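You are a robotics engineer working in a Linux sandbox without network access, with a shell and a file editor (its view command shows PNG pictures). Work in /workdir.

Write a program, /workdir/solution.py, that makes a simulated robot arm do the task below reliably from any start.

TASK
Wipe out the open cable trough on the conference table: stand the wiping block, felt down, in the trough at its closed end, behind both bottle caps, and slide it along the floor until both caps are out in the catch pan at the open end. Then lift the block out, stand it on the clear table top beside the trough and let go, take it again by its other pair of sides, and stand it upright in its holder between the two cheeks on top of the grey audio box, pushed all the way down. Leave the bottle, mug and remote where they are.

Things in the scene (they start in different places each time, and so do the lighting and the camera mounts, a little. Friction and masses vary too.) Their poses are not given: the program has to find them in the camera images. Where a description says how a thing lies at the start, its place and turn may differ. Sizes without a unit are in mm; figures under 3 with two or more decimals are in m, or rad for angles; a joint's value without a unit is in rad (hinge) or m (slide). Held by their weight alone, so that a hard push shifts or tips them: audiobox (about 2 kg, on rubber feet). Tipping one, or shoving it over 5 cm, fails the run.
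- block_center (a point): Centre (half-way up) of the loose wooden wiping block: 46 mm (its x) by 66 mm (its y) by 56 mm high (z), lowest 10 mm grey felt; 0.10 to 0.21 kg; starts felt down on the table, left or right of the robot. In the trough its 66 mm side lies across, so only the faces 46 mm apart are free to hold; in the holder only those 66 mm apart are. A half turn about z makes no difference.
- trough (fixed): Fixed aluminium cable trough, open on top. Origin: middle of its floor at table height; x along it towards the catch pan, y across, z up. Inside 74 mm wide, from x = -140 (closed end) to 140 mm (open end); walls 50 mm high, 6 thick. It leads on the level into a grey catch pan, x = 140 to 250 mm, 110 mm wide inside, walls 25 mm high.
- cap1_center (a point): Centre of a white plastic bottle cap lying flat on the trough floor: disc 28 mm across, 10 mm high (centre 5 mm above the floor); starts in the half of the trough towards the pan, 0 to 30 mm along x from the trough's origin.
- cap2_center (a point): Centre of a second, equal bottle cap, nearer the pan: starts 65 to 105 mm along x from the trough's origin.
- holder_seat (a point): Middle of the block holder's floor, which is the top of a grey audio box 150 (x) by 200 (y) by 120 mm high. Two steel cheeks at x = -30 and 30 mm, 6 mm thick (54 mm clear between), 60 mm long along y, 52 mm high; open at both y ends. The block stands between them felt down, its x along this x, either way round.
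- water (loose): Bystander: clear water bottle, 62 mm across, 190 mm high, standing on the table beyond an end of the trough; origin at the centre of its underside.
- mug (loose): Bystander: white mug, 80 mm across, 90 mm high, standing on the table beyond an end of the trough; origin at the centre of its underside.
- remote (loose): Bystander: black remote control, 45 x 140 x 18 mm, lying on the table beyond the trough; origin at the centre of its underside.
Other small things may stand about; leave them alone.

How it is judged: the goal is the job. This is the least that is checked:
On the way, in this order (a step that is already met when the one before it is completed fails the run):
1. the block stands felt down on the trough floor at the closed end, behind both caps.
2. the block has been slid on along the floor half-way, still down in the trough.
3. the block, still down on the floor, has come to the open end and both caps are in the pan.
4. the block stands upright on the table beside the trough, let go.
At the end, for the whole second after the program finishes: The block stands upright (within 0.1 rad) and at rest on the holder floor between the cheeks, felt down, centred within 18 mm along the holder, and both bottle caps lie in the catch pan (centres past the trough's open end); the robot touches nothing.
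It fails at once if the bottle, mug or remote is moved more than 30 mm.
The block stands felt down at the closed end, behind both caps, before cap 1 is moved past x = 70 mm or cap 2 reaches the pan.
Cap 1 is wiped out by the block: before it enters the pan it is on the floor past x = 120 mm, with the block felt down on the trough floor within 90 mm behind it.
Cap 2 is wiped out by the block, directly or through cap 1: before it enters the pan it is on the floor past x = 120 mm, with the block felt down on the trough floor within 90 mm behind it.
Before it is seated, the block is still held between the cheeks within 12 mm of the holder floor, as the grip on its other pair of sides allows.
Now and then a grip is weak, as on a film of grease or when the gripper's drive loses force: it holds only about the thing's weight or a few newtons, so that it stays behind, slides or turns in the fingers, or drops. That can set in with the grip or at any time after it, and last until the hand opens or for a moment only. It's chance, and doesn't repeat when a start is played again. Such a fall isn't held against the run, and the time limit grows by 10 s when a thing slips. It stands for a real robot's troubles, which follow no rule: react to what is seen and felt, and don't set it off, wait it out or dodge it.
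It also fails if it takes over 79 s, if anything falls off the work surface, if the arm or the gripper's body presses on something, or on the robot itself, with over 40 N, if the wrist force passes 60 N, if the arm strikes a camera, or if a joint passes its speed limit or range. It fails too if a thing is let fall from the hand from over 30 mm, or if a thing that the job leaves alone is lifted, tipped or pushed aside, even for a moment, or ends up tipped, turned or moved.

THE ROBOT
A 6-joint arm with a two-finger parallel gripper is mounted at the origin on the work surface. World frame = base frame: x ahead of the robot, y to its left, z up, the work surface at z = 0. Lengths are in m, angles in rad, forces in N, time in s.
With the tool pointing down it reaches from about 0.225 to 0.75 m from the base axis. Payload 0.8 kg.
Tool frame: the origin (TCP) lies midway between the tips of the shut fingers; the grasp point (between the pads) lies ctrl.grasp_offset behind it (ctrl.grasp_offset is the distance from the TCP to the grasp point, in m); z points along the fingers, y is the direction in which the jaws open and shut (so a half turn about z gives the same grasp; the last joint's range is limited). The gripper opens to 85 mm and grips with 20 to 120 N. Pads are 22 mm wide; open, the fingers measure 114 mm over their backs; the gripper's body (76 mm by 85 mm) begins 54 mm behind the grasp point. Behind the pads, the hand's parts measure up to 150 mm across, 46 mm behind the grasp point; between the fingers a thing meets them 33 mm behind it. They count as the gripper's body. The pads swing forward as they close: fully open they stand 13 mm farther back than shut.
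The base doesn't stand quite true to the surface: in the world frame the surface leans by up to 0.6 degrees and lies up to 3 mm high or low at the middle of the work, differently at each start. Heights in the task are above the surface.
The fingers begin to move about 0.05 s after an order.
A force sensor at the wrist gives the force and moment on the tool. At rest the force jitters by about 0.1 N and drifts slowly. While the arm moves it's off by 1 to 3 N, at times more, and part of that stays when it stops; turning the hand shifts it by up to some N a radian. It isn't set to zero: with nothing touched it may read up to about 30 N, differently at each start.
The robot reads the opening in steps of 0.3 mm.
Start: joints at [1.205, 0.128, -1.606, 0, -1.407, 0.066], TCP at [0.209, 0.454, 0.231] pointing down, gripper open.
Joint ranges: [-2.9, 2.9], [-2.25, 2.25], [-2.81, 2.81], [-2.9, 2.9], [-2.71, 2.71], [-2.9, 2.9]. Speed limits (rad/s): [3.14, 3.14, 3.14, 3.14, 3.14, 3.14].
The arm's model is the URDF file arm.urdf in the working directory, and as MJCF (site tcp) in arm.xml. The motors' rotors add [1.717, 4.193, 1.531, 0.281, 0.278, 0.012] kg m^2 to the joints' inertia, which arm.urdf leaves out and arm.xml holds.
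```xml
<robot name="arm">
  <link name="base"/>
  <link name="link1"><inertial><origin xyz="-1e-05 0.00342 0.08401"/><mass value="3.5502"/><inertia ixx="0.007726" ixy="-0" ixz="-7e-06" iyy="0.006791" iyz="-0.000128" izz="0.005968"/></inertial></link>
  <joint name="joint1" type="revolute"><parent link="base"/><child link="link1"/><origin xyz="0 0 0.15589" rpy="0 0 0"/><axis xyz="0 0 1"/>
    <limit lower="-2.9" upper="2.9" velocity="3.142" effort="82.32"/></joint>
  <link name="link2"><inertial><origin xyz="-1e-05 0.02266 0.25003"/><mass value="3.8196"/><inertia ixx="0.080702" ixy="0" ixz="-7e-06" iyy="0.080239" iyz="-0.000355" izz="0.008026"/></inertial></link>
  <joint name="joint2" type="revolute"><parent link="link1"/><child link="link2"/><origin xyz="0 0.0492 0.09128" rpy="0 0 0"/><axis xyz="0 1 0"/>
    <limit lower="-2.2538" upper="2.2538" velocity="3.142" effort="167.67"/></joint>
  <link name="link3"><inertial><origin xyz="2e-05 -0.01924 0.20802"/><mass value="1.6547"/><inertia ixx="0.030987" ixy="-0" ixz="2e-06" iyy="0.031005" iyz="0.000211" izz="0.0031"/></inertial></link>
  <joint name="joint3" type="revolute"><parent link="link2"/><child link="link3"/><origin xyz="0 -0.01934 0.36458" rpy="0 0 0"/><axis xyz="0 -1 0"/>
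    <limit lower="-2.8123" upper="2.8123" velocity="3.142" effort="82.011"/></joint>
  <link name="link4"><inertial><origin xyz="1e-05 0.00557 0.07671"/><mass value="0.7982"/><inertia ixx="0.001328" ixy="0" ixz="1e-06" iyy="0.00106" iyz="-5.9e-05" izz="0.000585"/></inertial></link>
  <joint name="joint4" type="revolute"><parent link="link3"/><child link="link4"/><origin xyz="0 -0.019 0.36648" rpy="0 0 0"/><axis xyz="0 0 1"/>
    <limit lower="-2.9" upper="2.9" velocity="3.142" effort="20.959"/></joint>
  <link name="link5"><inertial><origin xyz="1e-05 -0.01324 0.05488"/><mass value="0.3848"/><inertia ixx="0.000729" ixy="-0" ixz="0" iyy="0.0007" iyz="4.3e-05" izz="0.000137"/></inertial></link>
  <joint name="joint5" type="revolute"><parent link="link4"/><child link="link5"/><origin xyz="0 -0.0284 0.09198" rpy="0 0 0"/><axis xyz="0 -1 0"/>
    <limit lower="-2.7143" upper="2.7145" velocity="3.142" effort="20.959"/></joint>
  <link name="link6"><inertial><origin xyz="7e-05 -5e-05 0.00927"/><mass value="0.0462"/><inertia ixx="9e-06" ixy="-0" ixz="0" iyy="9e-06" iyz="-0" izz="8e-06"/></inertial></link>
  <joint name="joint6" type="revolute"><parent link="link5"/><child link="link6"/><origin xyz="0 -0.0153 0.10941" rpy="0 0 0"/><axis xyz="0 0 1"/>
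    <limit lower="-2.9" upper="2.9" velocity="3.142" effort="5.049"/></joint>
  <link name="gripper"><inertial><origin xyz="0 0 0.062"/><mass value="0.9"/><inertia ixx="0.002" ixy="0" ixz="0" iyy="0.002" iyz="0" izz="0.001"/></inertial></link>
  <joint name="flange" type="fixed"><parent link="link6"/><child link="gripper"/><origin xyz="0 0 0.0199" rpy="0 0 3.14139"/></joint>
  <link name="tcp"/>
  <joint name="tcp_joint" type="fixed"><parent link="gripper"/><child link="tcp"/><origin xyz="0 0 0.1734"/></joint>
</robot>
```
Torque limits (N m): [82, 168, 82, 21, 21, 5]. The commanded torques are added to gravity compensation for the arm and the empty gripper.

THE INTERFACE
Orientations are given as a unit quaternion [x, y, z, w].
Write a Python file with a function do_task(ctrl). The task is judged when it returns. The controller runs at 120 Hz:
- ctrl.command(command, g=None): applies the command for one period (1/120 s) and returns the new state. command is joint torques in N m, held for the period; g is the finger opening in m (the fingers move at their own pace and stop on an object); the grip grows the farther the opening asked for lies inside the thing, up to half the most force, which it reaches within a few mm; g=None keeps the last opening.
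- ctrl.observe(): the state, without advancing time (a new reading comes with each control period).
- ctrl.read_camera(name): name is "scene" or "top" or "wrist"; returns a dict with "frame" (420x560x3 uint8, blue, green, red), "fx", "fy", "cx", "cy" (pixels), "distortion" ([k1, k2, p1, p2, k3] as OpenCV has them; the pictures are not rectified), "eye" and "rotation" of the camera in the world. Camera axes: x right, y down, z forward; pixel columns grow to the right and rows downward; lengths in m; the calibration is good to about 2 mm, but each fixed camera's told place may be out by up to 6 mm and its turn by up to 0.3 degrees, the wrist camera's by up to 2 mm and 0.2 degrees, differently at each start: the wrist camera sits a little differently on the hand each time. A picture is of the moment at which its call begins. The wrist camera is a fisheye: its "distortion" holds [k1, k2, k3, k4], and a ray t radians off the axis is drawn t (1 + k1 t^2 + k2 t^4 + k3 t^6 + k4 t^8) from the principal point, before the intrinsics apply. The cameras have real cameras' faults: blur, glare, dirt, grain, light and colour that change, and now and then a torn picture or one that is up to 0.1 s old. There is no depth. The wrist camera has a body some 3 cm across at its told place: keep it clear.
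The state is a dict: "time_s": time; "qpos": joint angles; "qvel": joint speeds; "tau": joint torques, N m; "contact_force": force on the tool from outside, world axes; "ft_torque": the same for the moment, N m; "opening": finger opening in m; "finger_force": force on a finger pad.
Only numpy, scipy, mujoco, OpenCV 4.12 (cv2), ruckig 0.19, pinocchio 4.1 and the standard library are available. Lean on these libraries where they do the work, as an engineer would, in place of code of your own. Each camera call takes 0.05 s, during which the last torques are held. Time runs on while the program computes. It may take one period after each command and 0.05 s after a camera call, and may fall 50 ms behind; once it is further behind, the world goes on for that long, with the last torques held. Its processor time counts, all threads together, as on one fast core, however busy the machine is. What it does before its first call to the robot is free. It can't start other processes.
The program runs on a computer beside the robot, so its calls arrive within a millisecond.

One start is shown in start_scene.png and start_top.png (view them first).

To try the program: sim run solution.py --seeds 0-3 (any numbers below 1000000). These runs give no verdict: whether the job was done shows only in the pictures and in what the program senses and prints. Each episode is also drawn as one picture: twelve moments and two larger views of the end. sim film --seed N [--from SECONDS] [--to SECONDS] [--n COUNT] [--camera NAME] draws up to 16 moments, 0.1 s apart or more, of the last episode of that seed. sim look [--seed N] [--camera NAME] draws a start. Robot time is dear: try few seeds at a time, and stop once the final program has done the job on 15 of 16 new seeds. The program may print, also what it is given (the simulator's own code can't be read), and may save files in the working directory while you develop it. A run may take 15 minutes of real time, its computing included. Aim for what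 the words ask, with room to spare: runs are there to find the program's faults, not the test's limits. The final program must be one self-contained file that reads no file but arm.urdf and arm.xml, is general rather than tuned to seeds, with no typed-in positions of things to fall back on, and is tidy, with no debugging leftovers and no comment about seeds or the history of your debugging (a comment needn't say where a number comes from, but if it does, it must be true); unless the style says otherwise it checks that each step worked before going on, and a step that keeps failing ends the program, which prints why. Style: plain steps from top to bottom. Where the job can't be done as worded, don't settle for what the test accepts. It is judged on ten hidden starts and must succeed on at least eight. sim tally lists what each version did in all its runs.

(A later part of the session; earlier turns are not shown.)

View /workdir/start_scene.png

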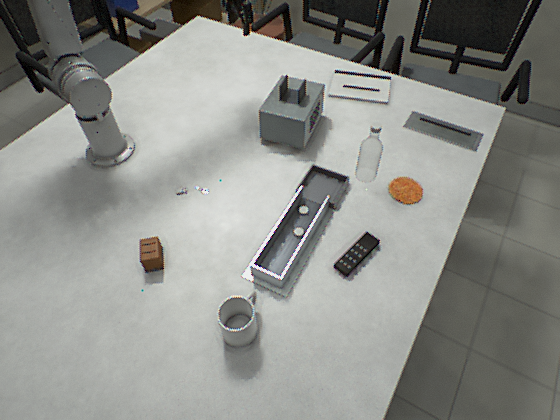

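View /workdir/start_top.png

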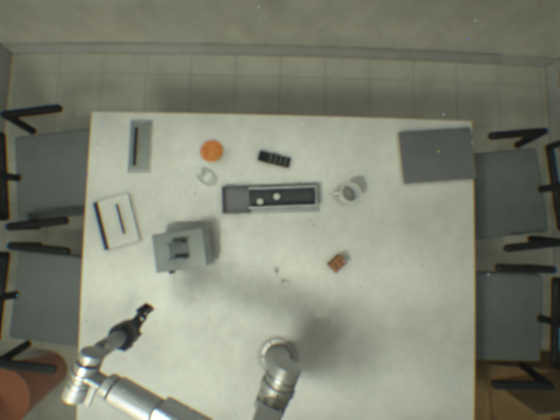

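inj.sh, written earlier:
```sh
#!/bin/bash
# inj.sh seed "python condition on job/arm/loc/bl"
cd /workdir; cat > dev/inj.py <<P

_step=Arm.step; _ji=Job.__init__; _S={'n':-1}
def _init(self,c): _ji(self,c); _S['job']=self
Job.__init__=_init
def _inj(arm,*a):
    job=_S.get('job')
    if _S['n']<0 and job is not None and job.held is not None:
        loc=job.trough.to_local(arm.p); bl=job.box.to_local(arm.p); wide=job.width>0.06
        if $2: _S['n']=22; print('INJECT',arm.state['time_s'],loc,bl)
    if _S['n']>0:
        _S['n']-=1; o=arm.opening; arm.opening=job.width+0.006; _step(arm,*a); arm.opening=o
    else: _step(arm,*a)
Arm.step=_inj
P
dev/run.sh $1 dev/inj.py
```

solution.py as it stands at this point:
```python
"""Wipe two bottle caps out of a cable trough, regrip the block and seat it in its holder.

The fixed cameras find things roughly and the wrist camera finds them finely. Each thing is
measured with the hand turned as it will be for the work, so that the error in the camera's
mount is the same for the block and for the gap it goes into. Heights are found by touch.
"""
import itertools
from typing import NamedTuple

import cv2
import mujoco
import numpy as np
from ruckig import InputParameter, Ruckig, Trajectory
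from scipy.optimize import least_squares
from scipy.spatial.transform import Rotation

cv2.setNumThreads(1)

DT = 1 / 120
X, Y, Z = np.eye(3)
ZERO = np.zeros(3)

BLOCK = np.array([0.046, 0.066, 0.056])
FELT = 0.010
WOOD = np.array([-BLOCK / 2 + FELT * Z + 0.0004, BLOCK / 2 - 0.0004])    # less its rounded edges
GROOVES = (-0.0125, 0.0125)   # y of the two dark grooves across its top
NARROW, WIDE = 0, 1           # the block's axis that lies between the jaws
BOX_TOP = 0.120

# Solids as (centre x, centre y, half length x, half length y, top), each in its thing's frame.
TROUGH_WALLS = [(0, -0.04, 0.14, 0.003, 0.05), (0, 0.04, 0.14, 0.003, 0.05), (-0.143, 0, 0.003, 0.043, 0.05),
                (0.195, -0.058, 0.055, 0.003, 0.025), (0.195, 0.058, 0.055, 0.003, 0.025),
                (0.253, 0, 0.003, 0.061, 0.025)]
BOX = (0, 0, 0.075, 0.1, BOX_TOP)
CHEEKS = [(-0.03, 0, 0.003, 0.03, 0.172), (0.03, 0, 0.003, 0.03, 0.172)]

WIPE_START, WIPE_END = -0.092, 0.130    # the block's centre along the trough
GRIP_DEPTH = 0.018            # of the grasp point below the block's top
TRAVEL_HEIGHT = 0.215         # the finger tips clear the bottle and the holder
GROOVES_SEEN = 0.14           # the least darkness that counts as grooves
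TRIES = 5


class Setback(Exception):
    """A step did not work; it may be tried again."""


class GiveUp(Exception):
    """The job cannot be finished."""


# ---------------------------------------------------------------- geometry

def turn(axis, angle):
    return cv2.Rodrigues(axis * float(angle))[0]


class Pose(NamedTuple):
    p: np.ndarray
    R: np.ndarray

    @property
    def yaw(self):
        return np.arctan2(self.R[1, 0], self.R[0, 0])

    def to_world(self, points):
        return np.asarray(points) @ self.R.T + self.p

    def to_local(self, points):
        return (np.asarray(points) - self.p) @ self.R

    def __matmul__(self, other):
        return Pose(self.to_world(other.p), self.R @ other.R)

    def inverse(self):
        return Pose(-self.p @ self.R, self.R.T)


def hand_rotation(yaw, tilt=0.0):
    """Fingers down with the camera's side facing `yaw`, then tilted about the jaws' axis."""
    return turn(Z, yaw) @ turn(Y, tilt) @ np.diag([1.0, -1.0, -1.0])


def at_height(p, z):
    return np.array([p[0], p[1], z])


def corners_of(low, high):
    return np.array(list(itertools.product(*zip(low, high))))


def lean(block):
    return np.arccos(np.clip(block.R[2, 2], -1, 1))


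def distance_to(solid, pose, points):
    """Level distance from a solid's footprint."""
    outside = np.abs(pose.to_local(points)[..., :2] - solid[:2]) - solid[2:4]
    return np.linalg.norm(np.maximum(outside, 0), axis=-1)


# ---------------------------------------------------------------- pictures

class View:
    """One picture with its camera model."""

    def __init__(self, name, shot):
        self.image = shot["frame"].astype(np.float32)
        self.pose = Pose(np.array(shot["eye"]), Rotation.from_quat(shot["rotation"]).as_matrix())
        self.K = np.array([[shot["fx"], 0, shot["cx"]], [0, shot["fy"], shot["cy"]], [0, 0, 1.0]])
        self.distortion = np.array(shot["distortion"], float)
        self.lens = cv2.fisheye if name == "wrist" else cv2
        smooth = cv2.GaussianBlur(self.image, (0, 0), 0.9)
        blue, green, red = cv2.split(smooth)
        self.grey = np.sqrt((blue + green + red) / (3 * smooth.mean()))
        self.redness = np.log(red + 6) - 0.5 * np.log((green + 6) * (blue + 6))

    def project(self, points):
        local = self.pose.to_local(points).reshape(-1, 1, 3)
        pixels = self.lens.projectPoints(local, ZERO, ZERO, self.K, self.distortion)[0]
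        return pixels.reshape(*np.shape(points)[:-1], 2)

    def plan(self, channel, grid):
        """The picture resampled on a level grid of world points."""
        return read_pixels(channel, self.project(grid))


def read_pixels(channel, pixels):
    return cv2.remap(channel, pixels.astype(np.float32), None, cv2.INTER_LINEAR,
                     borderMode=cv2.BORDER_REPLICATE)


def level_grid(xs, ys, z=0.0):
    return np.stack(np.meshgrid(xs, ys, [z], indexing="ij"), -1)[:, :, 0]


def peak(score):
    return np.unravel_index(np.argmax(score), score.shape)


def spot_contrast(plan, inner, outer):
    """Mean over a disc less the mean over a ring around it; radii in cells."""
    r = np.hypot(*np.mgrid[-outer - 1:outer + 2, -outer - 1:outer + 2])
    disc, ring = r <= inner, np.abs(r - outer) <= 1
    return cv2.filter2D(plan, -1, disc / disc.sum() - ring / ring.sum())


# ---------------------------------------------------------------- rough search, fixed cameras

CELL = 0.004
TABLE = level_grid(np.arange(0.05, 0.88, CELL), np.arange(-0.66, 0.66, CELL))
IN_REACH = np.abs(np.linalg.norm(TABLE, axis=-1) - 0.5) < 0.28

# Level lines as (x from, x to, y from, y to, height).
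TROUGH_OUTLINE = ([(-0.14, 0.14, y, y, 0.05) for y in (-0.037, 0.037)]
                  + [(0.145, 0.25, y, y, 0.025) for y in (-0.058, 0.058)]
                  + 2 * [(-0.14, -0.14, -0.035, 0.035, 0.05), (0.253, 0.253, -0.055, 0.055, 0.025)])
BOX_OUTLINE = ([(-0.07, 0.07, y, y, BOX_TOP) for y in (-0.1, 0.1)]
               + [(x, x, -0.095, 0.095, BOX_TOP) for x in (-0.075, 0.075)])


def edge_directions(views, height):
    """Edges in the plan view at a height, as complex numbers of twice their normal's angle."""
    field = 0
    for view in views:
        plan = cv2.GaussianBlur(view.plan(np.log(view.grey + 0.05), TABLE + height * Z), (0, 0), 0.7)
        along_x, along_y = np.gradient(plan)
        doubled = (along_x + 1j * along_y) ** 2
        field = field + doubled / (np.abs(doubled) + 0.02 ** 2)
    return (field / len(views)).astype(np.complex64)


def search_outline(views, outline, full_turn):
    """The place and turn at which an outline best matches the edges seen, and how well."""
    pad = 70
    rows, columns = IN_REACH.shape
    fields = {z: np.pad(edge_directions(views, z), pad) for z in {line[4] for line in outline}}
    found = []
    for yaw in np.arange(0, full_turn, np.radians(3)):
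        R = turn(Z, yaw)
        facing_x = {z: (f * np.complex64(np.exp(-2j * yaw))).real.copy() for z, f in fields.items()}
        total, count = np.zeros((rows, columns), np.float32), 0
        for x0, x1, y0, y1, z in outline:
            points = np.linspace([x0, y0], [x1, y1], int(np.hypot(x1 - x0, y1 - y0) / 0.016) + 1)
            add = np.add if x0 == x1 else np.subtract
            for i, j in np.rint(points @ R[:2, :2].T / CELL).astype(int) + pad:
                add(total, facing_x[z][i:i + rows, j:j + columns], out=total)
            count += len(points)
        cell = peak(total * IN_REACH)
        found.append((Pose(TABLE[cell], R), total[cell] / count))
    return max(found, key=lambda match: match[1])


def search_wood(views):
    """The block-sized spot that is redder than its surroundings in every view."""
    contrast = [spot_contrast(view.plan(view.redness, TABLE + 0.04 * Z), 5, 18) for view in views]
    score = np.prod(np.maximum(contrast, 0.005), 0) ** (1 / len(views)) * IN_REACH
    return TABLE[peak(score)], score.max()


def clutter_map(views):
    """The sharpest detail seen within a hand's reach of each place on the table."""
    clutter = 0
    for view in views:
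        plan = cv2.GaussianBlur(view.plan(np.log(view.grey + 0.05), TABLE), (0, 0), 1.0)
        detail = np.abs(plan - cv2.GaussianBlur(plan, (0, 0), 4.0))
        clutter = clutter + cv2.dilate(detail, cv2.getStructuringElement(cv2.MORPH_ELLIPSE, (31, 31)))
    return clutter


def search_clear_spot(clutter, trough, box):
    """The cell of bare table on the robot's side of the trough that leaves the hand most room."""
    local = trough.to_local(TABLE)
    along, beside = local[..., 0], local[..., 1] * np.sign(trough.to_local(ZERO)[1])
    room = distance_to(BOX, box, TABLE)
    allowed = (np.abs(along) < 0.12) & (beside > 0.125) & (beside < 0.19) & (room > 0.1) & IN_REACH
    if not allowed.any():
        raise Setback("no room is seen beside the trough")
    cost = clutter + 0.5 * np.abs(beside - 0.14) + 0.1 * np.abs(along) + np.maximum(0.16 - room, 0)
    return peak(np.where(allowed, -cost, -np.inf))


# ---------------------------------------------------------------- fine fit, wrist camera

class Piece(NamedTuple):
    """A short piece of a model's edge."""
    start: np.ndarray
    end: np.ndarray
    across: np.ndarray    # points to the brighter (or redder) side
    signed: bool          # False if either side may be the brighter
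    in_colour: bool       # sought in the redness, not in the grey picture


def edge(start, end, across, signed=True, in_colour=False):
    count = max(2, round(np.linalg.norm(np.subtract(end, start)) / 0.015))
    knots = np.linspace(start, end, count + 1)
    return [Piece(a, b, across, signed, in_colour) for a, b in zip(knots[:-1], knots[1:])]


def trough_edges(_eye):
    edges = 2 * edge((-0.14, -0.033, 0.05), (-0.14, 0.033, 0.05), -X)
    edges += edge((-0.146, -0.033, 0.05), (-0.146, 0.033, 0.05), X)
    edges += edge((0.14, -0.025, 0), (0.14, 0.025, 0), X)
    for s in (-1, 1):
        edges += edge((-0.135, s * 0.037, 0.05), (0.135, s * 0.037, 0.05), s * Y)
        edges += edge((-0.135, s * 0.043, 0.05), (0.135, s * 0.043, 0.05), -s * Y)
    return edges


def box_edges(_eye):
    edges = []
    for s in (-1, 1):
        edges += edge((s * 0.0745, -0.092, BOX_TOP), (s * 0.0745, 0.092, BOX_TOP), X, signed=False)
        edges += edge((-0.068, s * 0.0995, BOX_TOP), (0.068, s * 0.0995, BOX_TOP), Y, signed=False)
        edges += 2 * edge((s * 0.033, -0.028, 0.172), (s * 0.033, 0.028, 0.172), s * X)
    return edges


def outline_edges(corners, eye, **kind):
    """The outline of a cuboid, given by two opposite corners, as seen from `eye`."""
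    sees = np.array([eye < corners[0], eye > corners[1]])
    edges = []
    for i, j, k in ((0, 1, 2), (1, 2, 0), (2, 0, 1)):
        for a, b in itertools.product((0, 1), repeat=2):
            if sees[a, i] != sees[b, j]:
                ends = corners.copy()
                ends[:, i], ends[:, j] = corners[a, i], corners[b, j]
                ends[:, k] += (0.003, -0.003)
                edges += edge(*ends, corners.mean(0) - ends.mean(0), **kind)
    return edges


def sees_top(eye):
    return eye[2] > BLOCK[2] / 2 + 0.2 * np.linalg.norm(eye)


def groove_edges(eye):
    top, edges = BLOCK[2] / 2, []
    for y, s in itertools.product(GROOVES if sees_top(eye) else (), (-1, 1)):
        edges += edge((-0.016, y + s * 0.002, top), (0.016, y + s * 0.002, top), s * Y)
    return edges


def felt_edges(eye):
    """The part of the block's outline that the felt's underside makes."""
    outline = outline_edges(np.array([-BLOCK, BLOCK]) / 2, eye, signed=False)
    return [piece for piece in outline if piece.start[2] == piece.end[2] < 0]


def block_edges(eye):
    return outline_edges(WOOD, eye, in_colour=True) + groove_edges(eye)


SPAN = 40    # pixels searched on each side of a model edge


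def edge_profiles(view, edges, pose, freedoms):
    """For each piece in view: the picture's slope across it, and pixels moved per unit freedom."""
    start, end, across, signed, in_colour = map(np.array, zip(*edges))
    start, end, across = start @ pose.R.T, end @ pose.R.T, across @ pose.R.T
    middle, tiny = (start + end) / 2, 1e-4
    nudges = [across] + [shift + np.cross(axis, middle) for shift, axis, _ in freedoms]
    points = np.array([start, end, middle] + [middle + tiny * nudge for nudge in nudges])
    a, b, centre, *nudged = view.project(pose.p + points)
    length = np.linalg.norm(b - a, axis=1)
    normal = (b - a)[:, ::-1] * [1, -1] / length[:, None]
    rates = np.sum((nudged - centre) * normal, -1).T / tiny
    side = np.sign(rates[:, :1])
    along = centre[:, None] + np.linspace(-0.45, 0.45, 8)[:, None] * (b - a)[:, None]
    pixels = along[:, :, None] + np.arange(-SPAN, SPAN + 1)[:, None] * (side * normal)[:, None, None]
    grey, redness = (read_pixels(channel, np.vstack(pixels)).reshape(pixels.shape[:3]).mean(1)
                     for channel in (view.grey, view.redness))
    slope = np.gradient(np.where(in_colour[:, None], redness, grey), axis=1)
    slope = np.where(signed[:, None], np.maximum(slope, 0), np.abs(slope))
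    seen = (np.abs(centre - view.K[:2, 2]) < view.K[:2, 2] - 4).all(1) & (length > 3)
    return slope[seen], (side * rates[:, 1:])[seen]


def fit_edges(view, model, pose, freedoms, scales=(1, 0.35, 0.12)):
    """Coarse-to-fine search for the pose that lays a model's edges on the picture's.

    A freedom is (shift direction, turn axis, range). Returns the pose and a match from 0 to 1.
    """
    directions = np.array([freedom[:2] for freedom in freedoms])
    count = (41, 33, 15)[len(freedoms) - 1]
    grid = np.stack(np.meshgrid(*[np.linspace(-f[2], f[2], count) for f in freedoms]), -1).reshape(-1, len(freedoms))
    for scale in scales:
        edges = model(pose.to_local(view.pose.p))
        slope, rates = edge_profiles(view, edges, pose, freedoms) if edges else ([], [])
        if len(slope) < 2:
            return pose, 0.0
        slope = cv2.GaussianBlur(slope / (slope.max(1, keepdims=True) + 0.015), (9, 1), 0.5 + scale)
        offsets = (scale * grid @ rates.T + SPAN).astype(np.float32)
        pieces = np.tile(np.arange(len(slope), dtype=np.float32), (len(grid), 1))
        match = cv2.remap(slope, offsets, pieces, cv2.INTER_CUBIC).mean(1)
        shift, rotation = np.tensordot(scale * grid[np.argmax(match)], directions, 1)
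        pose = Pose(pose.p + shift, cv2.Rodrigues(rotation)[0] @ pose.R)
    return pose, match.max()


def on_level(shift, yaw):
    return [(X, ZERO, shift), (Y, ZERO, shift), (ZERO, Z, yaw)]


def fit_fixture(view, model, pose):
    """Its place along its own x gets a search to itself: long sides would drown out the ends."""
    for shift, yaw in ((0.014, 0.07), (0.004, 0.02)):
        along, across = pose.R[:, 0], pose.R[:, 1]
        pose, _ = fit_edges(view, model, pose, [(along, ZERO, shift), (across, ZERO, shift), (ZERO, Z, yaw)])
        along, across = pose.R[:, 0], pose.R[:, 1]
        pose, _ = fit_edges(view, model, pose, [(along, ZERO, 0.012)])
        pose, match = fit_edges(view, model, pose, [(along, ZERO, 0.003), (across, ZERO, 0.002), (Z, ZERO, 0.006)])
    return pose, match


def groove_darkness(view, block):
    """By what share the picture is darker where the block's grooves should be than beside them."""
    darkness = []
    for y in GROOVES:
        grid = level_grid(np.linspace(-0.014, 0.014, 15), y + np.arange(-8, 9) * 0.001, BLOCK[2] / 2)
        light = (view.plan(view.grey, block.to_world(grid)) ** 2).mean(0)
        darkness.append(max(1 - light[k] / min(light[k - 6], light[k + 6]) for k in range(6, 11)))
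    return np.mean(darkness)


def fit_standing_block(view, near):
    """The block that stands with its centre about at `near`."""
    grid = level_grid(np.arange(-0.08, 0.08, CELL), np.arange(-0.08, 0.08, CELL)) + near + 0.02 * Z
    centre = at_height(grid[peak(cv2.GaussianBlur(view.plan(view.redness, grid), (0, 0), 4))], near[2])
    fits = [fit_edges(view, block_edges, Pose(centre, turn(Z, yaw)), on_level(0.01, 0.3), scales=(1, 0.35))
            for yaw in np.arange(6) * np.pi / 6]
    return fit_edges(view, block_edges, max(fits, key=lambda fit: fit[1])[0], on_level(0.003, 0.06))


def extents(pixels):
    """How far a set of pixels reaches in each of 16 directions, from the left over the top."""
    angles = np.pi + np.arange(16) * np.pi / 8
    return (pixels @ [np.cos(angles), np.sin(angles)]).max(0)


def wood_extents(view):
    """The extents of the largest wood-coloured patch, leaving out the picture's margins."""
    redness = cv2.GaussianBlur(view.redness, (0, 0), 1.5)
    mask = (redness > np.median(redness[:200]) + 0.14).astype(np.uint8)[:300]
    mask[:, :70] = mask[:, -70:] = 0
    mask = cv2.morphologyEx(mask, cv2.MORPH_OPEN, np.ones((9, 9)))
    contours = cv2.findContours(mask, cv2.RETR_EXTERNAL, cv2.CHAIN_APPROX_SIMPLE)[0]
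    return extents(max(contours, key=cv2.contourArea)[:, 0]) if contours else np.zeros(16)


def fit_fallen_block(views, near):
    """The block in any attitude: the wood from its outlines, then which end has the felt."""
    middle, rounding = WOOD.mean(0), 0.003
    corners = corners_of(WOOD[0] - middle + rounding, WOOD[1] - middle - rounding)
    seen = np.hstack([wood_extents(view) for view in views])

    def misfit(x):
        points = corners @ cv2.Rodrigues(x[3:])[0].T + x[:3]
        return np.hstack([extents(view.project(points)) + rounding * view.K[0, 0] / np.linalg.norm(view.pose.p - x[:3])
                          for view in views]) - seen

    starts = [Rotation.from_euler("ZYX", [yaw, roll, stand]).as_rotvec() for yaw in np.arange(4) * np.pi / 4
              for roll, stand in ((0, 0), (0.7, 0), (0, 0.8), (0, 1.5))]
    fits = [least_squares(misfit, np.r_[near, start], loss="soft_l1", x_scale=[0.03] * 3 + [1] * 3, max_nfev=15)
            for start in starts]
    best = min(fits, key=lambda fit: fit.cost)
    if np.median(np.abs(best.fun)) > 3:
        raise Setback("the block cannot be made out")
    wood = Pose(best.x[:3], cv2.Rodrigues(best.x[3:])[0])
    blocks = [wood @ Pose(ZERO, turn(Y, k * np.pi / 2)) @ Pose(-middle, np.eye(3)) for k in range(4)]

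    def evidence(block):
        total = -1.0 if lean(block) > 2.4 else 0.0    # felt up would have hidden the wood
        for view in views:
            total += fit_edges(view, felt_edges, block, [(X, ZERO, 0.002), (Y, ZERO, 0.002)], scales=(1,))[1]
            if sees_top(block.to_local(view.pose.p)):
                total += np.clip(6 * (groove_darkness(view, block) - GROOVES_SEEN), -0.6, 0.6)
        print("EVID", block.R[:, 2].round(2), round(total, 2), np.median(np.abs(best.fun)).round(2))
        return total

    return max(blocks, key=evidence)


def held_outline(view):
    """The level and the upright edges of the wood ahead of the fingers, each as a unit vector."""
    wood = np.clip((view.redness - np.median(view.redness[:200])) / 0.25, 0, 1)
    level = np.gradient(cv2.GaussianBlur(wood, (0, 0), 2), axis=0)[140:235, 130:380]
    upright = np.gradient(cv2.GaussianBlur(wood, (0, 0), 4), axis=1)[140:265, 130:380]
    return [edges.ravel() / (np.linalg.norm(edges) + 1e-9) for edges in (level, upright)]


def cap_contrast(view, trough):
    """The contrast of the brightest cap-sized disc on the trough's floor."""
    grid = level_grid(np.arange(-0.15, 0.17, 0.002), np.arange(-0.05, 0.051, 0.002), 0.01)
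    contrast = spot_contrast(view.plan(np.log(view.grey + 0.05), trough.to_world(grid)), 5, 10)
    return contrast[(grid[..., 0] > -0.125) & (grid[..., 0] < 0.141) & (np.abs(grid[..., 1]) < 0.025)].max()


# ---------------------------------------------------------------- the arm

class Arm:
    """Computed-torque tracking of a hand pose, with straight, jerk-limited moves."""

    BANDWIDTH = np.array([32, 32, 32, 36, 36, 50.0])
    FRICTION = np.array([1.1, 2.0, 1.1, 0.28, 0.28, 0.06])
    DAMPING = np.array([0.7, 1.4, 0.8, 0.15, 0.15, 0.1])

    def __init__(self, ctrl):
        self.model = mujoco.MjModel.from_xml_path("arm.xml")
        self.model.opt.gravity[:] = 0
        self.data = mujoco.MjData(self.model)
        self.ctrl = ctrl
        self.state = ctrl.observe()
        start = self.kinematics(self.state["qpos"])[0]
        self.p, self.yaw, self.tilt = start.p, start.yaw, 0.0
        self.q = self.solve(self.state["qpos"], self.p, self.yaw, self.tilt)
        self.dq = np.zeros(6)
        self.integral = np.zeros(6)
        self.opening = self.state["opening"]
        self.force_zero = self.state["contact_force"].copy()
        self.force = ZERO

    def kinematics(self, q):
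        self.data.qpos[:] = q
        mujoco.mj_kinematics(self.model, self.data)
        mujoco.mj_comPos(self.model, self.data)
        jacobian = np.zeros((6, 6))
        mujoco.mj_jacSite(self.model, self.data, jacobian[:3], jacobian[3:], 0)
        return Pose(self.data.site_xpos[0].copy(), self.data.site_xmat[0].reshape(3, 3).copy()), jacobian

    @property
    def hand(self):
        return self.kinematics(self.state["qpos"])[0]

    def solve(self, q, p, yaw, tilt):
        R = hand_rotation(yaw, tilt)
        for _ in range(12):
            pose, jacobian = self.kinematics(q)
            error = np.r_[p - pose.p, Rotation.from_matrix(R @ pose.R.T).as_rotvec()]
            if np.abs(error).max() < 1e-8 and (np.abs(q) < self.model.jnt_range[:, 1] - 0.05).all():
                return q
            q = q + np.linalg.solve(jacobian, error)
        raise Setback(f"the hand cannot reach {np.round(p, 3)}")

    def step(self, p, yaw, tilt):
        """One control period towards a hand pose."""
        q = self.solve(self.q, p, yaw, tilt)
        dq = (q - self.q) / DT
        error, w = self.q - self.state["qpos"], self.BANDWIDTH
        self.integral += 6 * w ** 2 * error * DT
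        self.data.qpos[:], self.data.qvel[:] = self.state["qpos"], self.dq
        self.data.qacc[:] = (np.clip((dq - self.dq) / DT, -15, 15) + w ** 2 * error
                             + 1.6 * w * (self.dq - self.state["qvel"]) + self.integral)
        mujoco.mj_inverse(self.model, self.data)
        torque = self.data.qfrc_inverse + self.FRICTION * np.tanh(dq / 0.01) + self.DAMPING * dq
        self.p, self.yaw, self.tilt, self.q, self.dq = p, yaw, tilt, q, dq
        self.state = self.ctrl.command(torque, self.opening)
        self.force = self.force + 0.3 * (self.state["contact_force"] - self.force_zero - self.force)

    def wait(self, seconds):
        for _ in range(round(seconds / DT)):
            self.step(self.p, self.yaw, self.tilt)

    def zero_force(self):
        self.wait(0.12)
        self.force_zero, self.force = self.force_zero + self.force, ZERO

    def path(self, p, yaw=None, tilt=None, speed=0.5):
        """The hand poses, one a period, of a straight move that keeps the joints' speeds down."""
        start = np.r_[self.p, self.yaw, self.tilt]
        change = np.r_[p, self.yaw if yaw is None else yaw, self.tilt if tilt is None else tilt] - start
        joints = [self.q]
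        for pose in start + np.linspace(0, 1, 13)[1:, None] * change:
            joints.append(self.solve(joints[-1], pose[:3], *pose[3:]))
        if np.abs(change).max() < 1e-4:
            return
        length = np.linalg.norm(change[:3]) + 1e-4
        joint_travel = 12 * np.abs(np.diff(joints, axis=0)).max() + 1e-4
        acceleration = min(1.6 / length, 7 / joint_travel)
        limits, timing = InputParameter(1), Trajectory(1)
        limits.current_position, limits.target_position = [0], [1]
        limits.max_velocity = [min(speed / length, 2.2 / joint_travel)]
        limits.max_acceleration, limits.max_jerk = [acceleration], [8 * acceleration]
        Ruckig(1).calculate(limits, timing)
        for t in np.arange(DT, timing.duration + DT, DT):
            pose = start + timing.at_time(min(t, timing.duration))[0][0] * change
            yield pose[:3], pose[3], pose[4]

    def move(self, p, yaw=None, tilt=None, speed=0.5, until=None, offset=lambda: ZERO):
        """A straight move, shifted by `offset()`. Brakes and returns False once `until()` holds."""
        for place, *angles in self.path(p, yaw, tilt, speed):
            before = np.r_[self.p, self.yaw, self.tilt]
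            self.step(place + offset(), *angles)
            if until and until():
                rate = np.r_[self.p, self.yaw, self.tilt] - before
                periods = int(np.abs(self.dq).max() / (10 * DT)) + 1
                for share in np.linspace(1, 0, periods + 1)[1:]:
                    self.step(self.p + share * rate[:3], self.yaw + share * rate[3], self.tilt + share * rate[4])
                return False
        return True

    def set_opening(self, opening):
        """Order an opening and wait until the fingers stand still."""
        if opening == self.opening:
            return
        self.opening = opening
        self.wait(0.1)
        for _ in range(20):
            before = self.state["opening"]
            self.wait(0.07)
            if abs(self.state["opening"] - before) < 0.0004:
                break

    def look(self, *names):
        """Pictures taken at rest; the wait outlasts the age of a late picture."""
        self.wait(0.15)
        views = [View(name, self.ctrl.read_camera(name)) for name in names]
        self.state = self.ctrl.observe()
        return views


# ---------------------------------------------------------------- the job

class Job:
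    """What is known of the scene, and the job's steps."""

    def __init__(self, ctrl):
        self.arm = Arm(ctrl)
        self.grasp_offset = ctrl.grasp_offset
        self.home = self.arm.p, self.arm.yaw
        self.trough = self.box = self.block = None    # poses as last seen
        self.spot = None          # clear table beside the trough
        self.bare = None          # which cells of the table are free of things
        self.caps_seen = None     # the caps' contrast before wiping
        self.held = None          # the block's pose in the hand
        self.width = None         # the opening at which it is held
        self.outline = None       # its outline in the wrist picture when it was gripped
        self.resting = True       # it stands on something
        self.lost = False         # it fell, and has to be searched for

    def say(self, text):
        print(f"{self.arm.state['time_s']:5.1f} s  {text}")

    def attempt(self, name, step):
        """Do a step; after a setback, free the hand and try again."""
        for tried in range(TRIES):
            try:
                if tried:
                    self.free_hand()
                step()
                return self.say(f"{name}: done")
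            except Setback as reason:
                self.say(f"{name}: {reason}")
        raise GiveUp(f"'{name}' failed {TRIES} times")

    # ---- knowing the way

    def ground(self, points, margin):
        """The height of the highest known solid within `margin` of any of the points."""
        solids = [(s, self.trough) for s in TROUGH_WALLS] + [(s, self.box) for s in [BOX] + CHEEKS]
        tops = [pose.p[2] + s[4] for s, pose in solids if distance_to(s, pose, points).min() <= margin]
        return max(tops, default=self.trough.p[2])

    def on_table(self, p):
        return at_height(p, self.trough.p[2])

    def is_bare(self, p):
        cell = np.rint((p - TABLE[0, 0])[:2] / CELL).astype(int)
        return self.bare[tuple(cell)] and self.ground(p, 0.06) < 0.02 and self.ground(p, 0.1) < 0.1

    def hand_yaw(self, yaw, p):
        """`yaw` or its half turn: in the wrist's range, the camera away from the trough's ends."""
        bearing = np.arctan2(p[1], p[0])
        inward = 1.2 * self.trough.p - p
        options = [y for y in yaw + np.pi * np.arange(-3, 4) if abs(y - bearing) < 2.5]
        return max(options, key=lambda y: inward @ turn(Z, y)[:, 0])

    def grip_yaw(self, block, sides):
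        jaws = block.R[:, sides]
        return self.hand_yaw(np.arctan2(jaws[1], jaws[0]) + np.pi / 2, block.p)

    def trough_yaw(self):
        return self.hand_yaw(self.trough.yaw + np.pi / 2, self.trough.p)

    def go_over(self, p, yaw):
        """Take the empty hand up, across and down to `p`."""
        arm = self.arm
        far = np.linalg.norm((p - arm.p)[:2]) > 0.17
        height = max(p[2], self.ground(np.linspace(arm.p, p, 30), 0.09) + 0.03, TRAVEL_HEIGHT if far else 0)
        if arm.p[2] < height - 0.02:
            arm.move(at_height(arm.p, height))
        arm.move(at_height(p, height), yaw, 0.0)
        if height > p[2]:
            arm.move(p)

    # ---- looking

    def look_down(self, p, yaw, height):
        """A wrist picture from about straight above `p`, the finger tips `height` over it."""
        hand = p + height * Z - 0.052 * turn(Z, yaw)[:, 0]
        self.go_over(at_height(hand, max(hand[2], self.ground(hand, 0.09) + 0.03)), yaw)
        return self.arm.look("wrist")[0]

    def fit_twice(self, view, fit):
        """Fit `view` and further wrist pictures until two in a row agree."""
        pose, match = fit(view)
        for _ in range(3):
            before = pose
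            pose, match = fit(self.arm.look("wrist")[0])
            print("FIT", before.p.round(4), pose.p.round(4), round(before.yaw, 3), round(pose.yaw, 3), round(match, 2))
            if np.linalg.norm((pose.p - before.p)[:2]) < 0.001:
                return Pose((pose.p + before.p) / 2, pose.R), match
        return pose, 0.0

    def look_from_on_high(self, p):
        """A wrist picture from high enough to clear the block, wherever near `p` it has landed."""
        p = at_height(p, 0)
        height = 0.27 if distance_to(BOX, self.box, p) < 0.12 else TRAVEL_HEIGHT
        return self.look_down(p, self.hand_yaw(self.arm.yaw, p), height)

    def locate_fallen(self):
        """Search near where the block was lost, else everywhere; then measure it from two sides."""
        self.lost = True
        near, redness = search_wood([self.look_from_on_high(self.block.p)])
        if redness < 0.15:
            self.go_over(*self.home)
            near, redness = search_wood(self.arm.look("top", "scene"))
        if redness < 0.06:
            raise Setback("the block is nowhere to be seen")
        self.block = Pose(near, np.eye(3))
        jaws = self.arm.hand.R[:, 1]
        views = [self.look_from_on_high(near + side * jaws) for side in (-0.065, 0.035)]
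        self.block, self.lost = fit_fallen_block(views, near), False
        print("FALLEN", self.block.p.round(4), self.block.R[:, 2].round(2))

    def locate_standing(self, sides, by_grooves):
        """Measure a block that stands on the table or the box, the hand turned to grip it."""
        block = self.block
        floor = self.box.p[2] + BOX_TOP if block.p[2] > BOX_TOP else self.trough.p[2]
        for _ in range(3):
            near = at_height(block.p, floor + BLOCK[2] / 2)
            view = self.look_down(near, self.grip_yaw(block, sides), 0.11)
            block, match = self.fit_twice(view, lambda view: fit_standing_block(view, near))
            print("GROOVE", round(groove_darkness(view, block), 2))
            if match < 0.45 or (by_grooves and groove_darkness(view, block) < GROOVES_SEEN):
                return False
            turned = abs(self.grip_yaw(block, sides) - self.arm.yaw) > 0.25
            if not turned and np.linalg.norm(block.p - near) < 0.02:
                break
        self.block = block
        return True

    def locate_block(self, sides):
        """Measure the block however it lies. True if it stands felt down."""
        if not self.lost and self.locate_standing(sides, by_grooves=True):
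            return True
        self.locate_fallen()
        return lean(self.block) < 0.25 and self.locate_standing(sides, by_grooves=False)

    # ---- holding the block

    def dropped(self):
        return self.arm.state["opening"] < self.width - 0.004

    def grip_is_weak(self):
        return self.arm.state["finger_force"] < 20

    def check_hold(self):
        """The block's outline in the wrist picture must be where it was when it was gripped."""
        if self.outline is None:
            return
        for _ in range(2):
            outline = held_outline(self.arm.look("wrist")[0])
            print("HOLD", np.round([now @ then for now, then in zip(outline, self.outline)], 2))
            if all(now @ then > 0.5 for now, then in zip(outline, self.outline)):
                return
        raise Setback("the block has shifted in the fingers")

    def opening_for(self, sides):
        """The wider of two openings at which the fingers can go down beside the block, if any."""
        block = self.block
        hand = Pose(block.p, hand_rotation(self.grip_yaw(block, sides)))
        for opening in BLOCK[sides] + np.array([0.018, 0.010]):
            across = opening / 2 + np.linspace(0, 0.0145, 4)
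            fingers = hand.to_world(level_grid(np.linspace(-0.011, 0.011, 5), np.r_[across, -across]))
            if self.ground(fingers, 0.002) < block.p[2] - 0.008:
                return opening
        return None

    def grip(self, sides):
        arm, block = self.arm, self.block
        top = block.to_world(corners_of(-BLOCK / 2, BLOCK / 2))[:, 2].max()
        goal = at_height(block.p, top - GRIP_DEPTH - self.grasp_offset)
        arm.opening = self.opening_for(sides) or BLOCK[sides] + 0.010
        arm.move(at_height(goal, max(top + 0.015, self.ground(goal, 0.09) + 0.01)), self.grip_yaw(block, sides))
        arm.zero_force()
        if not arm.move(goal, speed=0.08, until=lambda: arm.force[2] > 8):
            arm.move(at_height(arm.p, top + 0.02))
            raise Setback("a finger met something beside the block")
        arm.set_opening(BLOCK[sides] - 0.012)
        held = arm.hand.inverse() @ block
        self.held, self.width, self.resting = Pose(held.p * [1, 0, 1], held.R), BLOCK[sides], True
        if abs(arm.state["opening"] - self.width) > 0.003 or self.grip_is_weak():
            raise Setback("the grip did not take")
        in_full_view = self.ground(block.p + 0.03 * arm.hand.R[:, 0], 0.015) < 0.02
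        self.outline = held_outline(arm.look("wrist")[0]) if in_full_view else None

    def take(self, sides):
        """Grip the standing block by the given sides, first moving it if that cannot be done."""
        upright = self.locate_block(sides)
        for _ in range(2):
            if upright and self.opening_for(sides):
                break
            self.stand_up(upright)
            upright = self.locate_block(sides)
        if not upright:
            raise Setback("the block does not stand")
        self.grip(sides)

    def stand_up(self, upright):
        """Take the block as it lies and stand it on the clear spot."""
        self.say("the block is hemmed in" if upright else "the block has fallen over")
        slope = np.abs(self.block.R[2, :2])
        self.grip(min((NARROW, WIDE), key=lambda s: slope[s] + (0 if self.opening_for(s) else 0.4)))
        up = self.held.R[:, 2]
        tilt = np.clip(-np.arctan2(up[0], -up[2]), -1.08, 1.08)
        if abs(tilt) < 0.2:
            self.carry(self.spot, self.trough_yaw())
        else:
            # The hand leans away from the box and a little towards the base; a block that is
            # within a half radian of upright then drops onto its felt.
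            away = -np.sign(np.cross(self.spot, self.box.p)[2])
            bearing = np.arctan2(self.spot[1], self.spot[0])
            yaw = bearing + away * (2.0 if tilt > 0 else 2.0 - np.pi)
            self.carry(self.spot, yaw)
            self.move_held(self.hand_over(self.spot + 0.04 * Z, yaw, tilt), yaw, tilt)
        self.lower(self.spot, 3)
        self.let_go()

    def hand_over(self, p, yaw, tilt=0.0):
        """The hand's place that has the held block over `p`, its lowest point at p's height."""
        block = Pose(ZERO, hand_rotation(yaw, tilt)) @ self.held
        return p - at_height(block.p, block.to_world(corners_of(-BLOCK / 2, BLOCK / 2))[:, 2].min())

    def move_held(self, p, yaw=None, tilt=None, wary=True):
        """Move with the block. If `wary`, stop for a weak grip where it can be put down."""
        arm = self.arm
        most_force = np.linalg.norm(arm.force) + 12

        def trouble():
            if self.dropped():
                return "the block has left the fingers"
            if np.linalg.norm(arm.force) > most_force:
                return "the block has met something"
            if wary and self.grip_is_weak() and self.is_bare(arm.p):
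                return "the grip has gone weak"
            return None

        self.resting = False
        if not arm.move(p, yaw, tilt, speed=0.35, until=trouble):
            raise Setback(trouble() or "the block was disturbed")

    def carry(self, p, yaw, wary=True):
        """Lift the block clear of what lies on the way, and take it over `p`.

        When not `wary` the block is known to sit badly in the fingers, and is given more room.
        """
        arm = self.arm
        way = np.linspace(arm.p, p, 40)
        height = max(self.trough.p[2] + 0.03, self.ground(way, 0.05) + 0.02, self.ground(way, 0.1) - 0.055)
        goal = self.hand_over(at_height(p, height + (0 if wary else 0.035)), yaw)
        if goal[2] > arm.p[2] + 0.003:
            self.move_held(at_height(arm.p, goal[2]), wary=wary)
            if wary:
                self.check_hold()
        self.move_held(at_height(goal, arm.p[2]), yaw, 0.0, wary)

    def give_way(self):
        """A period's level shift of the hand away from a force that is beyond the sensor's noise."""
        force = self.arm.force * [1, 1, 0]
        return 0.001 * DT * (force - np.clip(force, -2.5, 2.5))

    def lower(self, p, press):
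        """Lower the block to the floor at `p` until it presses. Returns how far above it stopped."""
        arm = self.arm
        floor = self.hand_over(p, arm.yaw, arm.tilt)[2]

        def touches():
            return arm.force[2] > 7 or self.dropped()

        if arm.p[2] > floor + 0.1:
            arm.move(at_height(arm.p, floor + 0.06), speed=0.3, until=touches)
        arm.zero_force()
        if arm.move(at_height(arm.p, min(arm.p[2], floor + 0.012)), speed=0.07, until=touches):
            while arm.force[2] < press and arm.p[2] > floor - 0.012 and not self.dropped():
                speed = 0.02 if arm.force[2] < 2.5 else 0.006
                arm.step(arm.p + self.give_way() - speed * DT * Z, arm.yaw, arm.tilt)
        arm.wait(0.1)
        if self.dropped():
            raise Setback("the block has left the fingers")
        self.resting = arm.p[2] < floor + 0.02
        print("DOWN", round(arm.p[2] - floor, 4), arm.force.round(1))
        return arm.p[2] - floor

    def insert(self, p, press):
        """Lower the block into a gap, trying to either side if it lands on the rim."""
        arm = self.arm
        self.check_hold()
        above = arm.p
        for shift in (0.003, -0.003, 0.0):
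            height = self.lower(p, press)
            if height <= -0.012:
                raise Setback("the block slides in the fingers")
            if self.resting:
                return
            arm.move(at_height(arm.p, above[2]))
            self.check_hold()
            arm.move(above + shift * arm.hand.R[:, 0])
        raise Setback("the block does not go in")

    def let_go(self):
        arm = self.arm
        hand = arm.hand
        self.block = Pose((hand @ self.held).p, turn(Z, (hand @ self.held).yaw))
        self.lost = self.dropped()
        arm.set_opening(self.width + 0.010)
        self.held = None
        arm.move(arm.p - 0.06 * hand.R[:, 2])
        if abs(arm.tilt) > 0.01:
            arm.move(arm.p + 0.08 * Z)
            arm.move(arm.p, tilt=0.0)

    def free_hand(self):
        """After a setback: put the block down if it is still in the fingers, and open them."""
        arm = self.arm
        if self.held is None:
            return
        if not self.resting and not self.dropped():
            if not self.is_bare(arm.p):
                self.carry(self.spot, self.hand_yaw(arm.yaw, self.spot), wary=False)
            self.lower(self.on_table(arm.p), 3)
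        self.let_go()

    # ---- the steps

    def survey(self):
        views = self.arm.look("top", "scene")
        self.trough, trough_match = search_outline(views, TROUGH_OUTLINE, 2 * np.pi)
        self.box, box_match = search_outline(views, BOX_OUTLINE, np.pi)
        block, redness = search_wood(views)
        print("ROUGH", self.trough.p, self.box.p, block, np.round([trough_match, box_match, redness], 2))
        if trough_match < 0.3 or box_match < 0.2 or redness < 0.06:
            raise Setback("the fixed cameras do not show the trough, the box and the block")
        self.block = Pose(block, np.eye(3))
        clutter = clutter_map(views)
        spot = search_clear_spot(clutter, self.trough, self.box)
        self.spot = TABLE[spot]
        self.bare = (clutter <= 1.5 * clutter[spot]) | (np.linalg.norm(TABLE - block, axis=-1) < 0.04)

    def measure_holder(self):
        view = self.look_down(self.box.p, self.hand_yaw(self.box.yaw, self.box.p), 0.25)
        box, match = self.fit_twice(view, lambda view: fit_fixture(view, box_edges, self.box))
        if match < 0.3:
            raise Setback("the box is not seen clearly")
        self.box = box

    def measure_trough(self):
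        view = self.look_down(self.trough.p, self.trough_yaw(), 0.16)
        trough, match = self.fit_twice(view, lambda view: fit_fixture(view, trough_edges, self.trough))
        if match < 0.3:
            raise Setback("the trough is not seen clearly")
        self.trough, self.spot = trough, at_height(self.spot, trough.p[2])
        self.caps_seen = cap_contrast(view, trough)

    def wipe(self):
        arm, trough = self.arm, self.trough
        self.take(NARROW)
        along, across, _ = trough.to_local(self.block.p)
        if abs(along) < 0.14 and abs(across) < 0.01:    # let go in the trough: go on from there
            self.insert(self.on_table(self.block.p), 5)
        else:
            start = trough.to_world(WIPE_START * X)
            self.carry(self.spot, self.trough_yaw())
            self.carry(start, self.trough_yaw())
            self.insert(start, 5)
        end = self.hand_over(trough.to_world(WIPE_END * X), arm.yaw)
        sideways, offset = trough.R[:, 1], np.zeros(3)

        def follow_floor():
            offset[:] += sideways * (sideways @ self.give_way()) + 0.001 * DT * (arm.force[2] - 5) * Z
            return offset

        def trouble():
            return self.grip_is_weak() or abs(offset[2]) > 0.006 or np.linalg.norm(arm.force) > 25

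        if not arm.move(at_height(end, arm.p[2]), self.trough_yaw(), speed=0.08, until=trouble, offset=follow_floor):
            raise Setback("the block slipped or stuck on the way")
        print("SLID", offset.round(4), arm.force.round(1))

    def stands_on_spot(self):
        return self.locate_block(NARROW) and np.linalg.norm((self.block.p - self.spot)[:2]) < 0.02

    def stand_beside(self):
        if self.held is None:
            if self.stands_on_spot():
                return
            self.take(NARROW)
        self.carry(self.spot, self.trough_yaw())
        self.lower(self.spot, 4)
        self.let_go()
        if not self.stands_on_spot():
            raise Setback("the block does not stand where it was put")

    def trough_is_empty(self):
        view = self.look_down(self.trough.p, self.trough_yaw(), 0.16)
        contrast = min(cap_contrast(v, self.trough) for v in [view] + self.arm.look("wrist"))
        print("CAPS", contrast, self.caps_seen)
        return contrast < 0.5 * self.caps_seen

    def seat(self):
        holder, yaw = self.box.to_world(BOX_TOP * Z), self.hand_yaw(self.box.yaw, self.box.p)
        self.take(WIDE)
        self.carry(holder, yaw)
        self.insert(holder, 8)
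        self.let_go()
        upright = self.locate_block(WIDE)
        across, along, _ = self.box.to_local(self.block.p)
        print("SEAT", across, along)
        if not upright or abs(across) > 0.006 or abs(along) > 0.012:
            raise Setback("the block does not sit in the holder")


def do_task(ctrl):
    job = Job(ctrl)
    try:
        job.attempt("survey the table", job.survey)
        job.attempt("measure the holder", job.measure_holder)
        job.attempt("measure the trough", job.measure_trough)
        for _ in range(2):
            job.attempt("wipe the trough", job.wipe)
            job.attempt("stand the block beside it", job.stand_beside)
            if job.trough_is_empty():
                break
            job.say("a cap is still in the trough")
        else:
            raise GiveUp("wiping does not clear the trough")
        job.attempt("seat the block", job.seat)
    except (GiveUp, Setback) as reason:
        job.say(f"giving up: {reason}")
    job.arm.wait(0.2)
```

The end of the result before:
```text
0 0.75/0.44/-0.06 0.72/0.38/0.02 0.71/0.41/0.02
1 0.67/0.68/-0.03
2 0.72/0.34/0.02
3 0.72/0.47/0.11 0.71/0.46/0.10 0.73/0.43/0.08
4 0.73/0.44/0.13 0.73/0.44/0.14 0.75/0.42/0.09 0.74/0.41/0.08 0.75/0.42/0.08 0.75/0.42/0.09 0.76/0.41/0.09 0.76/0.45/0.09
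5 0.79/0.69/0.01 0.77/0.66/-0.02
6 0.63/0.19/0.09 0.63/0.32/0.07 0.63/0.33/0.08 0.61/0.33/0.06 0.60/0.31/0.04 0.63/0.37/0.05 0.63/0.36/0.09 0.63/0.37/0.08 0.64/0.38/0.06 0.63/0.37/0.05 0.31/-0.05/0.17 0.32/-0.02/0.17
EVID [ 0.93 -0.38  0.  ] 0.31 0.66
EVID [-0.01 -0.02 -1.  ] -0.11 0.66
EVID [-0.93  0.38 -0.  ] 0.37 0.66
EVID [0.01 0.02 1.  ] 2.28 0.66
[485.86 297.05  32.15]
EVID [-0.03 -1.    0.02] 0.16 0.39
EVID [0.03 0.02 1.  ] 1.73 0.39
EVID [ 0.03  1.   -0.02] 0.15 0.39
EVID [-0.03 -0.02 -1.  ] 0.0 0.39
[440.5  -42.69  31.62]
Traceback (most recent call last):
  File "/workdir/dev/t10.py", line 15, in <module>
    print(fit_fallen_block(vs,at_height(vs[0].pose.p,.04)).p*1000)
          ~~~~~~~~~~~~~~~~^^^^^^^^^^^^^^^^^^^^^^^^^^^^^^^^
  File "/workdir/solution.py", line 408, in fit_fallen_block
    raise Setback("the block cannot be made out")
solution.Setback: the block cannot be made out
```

```bash
cd /workdir; sed -i 's/GROOVES_SEEN = 0.14/GROOVES_SEEN = 0.17/' solution.py; F='grep -v -E "^    (FIT|HOLD|ROUGH|REC)"'; (dev/inj.sh 5 "not wide and loc[0]<-0.02 and abs(loc[1])<0.085"; dev/inj.sh 6 "wide and np.linalg.norm(bl[:2])<0.2";  dev/inj.sh 7 "wide and np.linalg.norm(bl[:2])<0.09") | eval $F
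```

```text
seed 5: ran (58.16 s, 0.72 s of it while the program computed)
  peaks (forces smoothed over 0.04 s; joint_speed as a share of its limit): {'wrist_N': 10.04, 'joint_speed': 0.68}
  printed:
    ROUGH [ 0.606 -0.132  0.   ] [ 0.422 -0.348  0.   ] [0.322 0.368 0.   ] [0.73 0.62 0.24]
      0.2 s  survey the table: done
    FIT [ 0.4197 -0.3496 -0.0061] [ 0.4195 -0.3497 -0.0059] 0.206 0.205 0.78
      3.3 s  measure the holder: done
    FIT [ 0.6072 -0.1318 -0.0046] [ 0.6072 -0.1321 -0.0047] 1.498 1.497 0.71
      5.3 s  measure the trough: done
    FIT [0.3233 0.3749 0.0233] [0.3232 0.3749 0.0233] 2.675 2.675 0.79
    GROOVE 0.69
    FIT [0.3236 0.3743 0.0233] [0.3236 0.3743 0.0233] 2.666 2.665 0.77
    GROOVE 0.67
    HOLD [0.99 0.98]
    HOLD [0.94 0.89]
    INJECT 16.2417 [-0.0213  0.081   0.0895] [0.1443 0.1767 0.0908]
    HOLD [0.01 0.37]
    HOLD [0.01 0.37]
     17.1 s  wipe the trough: the block has shifted in the fingers
    DOWN 0.027 [-1.5  1.   9.5]
    FIT [ 0.4397 -0.074   0.0233] [ 0.4397 -0.074   0.0233] 1.342 1.345 0.76
    GROOVE 0.68
    HOLD [0.9  0.99]
    HOLD [0.9  0.97]
    HOLD [0.8  0.82]
    DOWN -0.0016 [-0.2 -0.2  4.8]
    SLID [ 0.     -0.      0.0021] [-0.1 -0.8  5.4]
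     31.6 s  wipe the trough: done
    HOLD [0.83 0.95]
    DOWN -0.0002 [-0.1 -0.2  3. ]
    FIT [ 0.454  -0.077   0.0233] [ 0.454  -0.077   0.0233] 1.497 1.5 0.74
    GROOVE 0.67
     37.2 s  stand the block beside it: done
    CAPS 0.75861204 1.481834
     38.8 s  a cap is still in the trough
    FIT [ 0.454  -0.077   0.0233] [ 0.454  -0.077   0.0233] 1.5 1.5 0.74
    GROOVE 0.67
    HOLD [0.92 0.99]
    HOLD [0.91 0.98]
    HOLD [0.83 0.88]
    DOWN -0.0016 [-0.4 -0.4  5. ]
    SLID [ 0.     -0.      0.0021] [-0.1 -0.6  5.5]
     49.5 s  wipe the trough: done
    HOLD [0.86 0.97]
    DOWN -0.0002 [-0.1 -0.2  3.1]
    FIT [ 0.454  -0.0769  0.0233] [ 0.4541 -0.077   0.0233] 1.497 1.498 0.74
    GROOVE 0.67
     55.1 s  stand the block beside it: done
    CAPS 0.7563309 1.481834
     56.7 s  a cap is still in the trough
     56.7 s  giving up: wiping does not clear the trough
    REC r011716
seed 5 drawn, picture: /workdir/pics/film_22_5.png
1 run
seed 6: ran (54.62 s, 1.14 s of it while the program computed)
  peaks (forces smoothed over 0.04 s; joint_speed as a share of its limit): {'wrist_N': 7.4, 'joint_speed': 0.72}
  printed:
    ROUGH [0.594 0.008 0.   ] [ 0.486 -0.416  0.   ] [0.478 0.284 0.   ] [0.7  0.52 0.46]
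      0.2 s  survey the table: done
    FIT [ 0.4835 -0.4167  0.0036] [ 0.4834 -0.4167  0.0038] 0.174 0.173 0.61
      3.4 s  measure the holder: done
    FIT [0.5927 0.0138 0.0039] [0.5927 0.0138 0.0039] 1.529 1.528 0.7
      5.8 s  measure the trough: done
    FIT [0.4854 0.2964 0.0319] [0.4854 0.2964 0.0319] -0.389 -0.389 0.62
    GROOVE 0.2
    FIT [0.4855 0.2933 0.0319] [0.4855 0.2933 0.0319] -0.395 -0.394 0.66
    GROOVE 0.35
    HOLD [0.98 0.99]
    HOLD [0.84 0.96]
    HOLD [0.84 0.81]
    DOWN -0.0016 [-0.9  0.3  6.5]
    SLID [0.     0.     0.0006] [-0.2 -0.4  5.5]
     21.3 s  wipe the trough: done
    HOLD [0.94 0.93]
    DOWN -0.0004 [-0.5  0.2  6.2]
    FIT [ 0.4382 -0.0405  0.0319] [ 0.4382 -0.0405  0.0319] 1.525 1.525 0.62
    GROOVE 0.31
     27.2 s  stand the block beside it: done
    CAPS 0.21239477 1.120194
    FIT [ 0.44   -0.0421  0.0319] [ 0.4399 -0.042   0.0319] 1.536 1.54 0.61
    GROOVE 0.32
    HOLD [0.96 0.94]
    INJECT 34.2417 [-0.2391  0.1221  0.2115] [0.0113 0.1979 0.2117]
     34.6 s  seat the block: the block has left the fingers
     38.3 s  seat the block: the block cannot be made out
     44.9 s  seat the block: the block cannot be made out
     48.2 s  seat the block: the block cannot be made out
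     53.0 s  seat the block: the block cannot be made out
     53.0 s  giving up: 'seat the block' failed 5 times
    REC r074593
seed 6 drawn, picture: /workdir/pics/film_23_6.png
1 run
seed 7: ran (69.56 s, 1.46 s of it while the program computed)
  peaks (forces smoothed over 0.04 s; joint_speed as a share of its limit): {'wrist_N': 13.28, 'joint_speed': 0.68}
  printed:
    ROUGH [0.662 0.084 0.   ] [0.398 0.364 0.   ] [ 0.346 -0.316  0.   ] [0.7  0.51 0.41]
      0.2 s  survey the table: done
    FIT [0.3997 0.3632 0.0023] [0.3996 0.3633 0.0021] 0.034 0.035 0.62
      1.9 s  measure the holder: done
    FIT [0.6618 0.0825 0.0028] [0.6618 0.0825 0.0028] 1.477 1.478 0.7
      4.2 s  measure the trough: done
    FIT [ 0.3465 -0.3158  0.0308] [ 0.3465 -0.3158  0.0308] 0.824 0.824 0.49
    GROOVE 0.46
    FIT [ 0.3453 -0.3145  0.0308] [ 0.3452 -0.3142  0.0308] 0.801 0.808 0.45
    GROOVE 0.44
     13.5 s  wipe the trough: the block cannot be made out
     18.1 s  wipe the trough: the block cannot be made out
    EVID [0.01 0.04 1.  ] 2.26 0.48
    EVID [ 0.68  0.73 -0.04] 0.28 0.48
    EVID [-0.01 -0.04 -1.  ] 0.19 0.48
    EVID [-0.68 -0.73  0.04] 0.18 0.48
    FALLEN [ 0.3442 -0.318   0.0194] [0.01 0.04 1.  ]
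    FIT [ 0.3451 -0.3145  0.0308] [ 0.3452 -0.3145  0.0308] 0.793 0.794 0.45
    GROOVE 0.44
    HOLD [0.99 1.  ]
    HOLD [0.92 0.99]
    HOLD [0.7  0.86]
    DOWN 0.0036 [-1.2  0.2  5.3]
    SLID [ 0.     -0.      0.0023] [-0.7 -0.9  5.6]
     36.1 s  wipe the trough: done
    HOLD [0.92 0.96]
    DOWN 0.0038 [-0.6 -0.2  4. ]
    FIT [0.4855 0.0917 0.0308] [0.4855 0.0919 0.0308] 1.482 1.486 0.58
    GROOVE 0.39
     41.6 s  stand the block beside it: done
    CAPS 0.23860246 0.8998418
    FIT [0.4864 0.0898 0.0308] [0.4864 0.0898 0.0308] 1.481 1.481 0.59
    GROOVE 0.36
    HOLD [0.96 0.99]
    INJECT 49.475 [0.1737 0.2526 0.2111] [ 0.0239 -0.0851  0.2118]
     49.9 s  seat the block: the block has left the fingers
    EVID [ 0.31 -0.95 -0.06] 0.58 1.93
    EVID [-0.94 -0.3  -0.13] 0.46 1.93
    EVID [-0.31  0.95  0.06] 0.17 1.93
    EVID [0.94 0.3  0.13] 0.23 1.93
    FALLEN [0.3764 0.2813 0.1569] [ 0.31 -0.95 -0.06]
     53.1 s  the block has fallen over
     55.4 s  seat the block: the grip did not take
    FIT [0.3079 0.2495 0.1502] [0.3078 0.2494 0.1502] 2.088 2.08 0.28
    GROOVE -0.04
     60.9 s  seat the block: the block cannot be made out
     64.9 s  seat the block: the block cannot be made out
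     68.0 s  seat the block: the block cannot be made out
     68.0 s  giving up: 'seat the block' failed 5 times
    REC r159411
seed 7 drawn, picture: /workdir/pics/film_24_7.png
1 run
```

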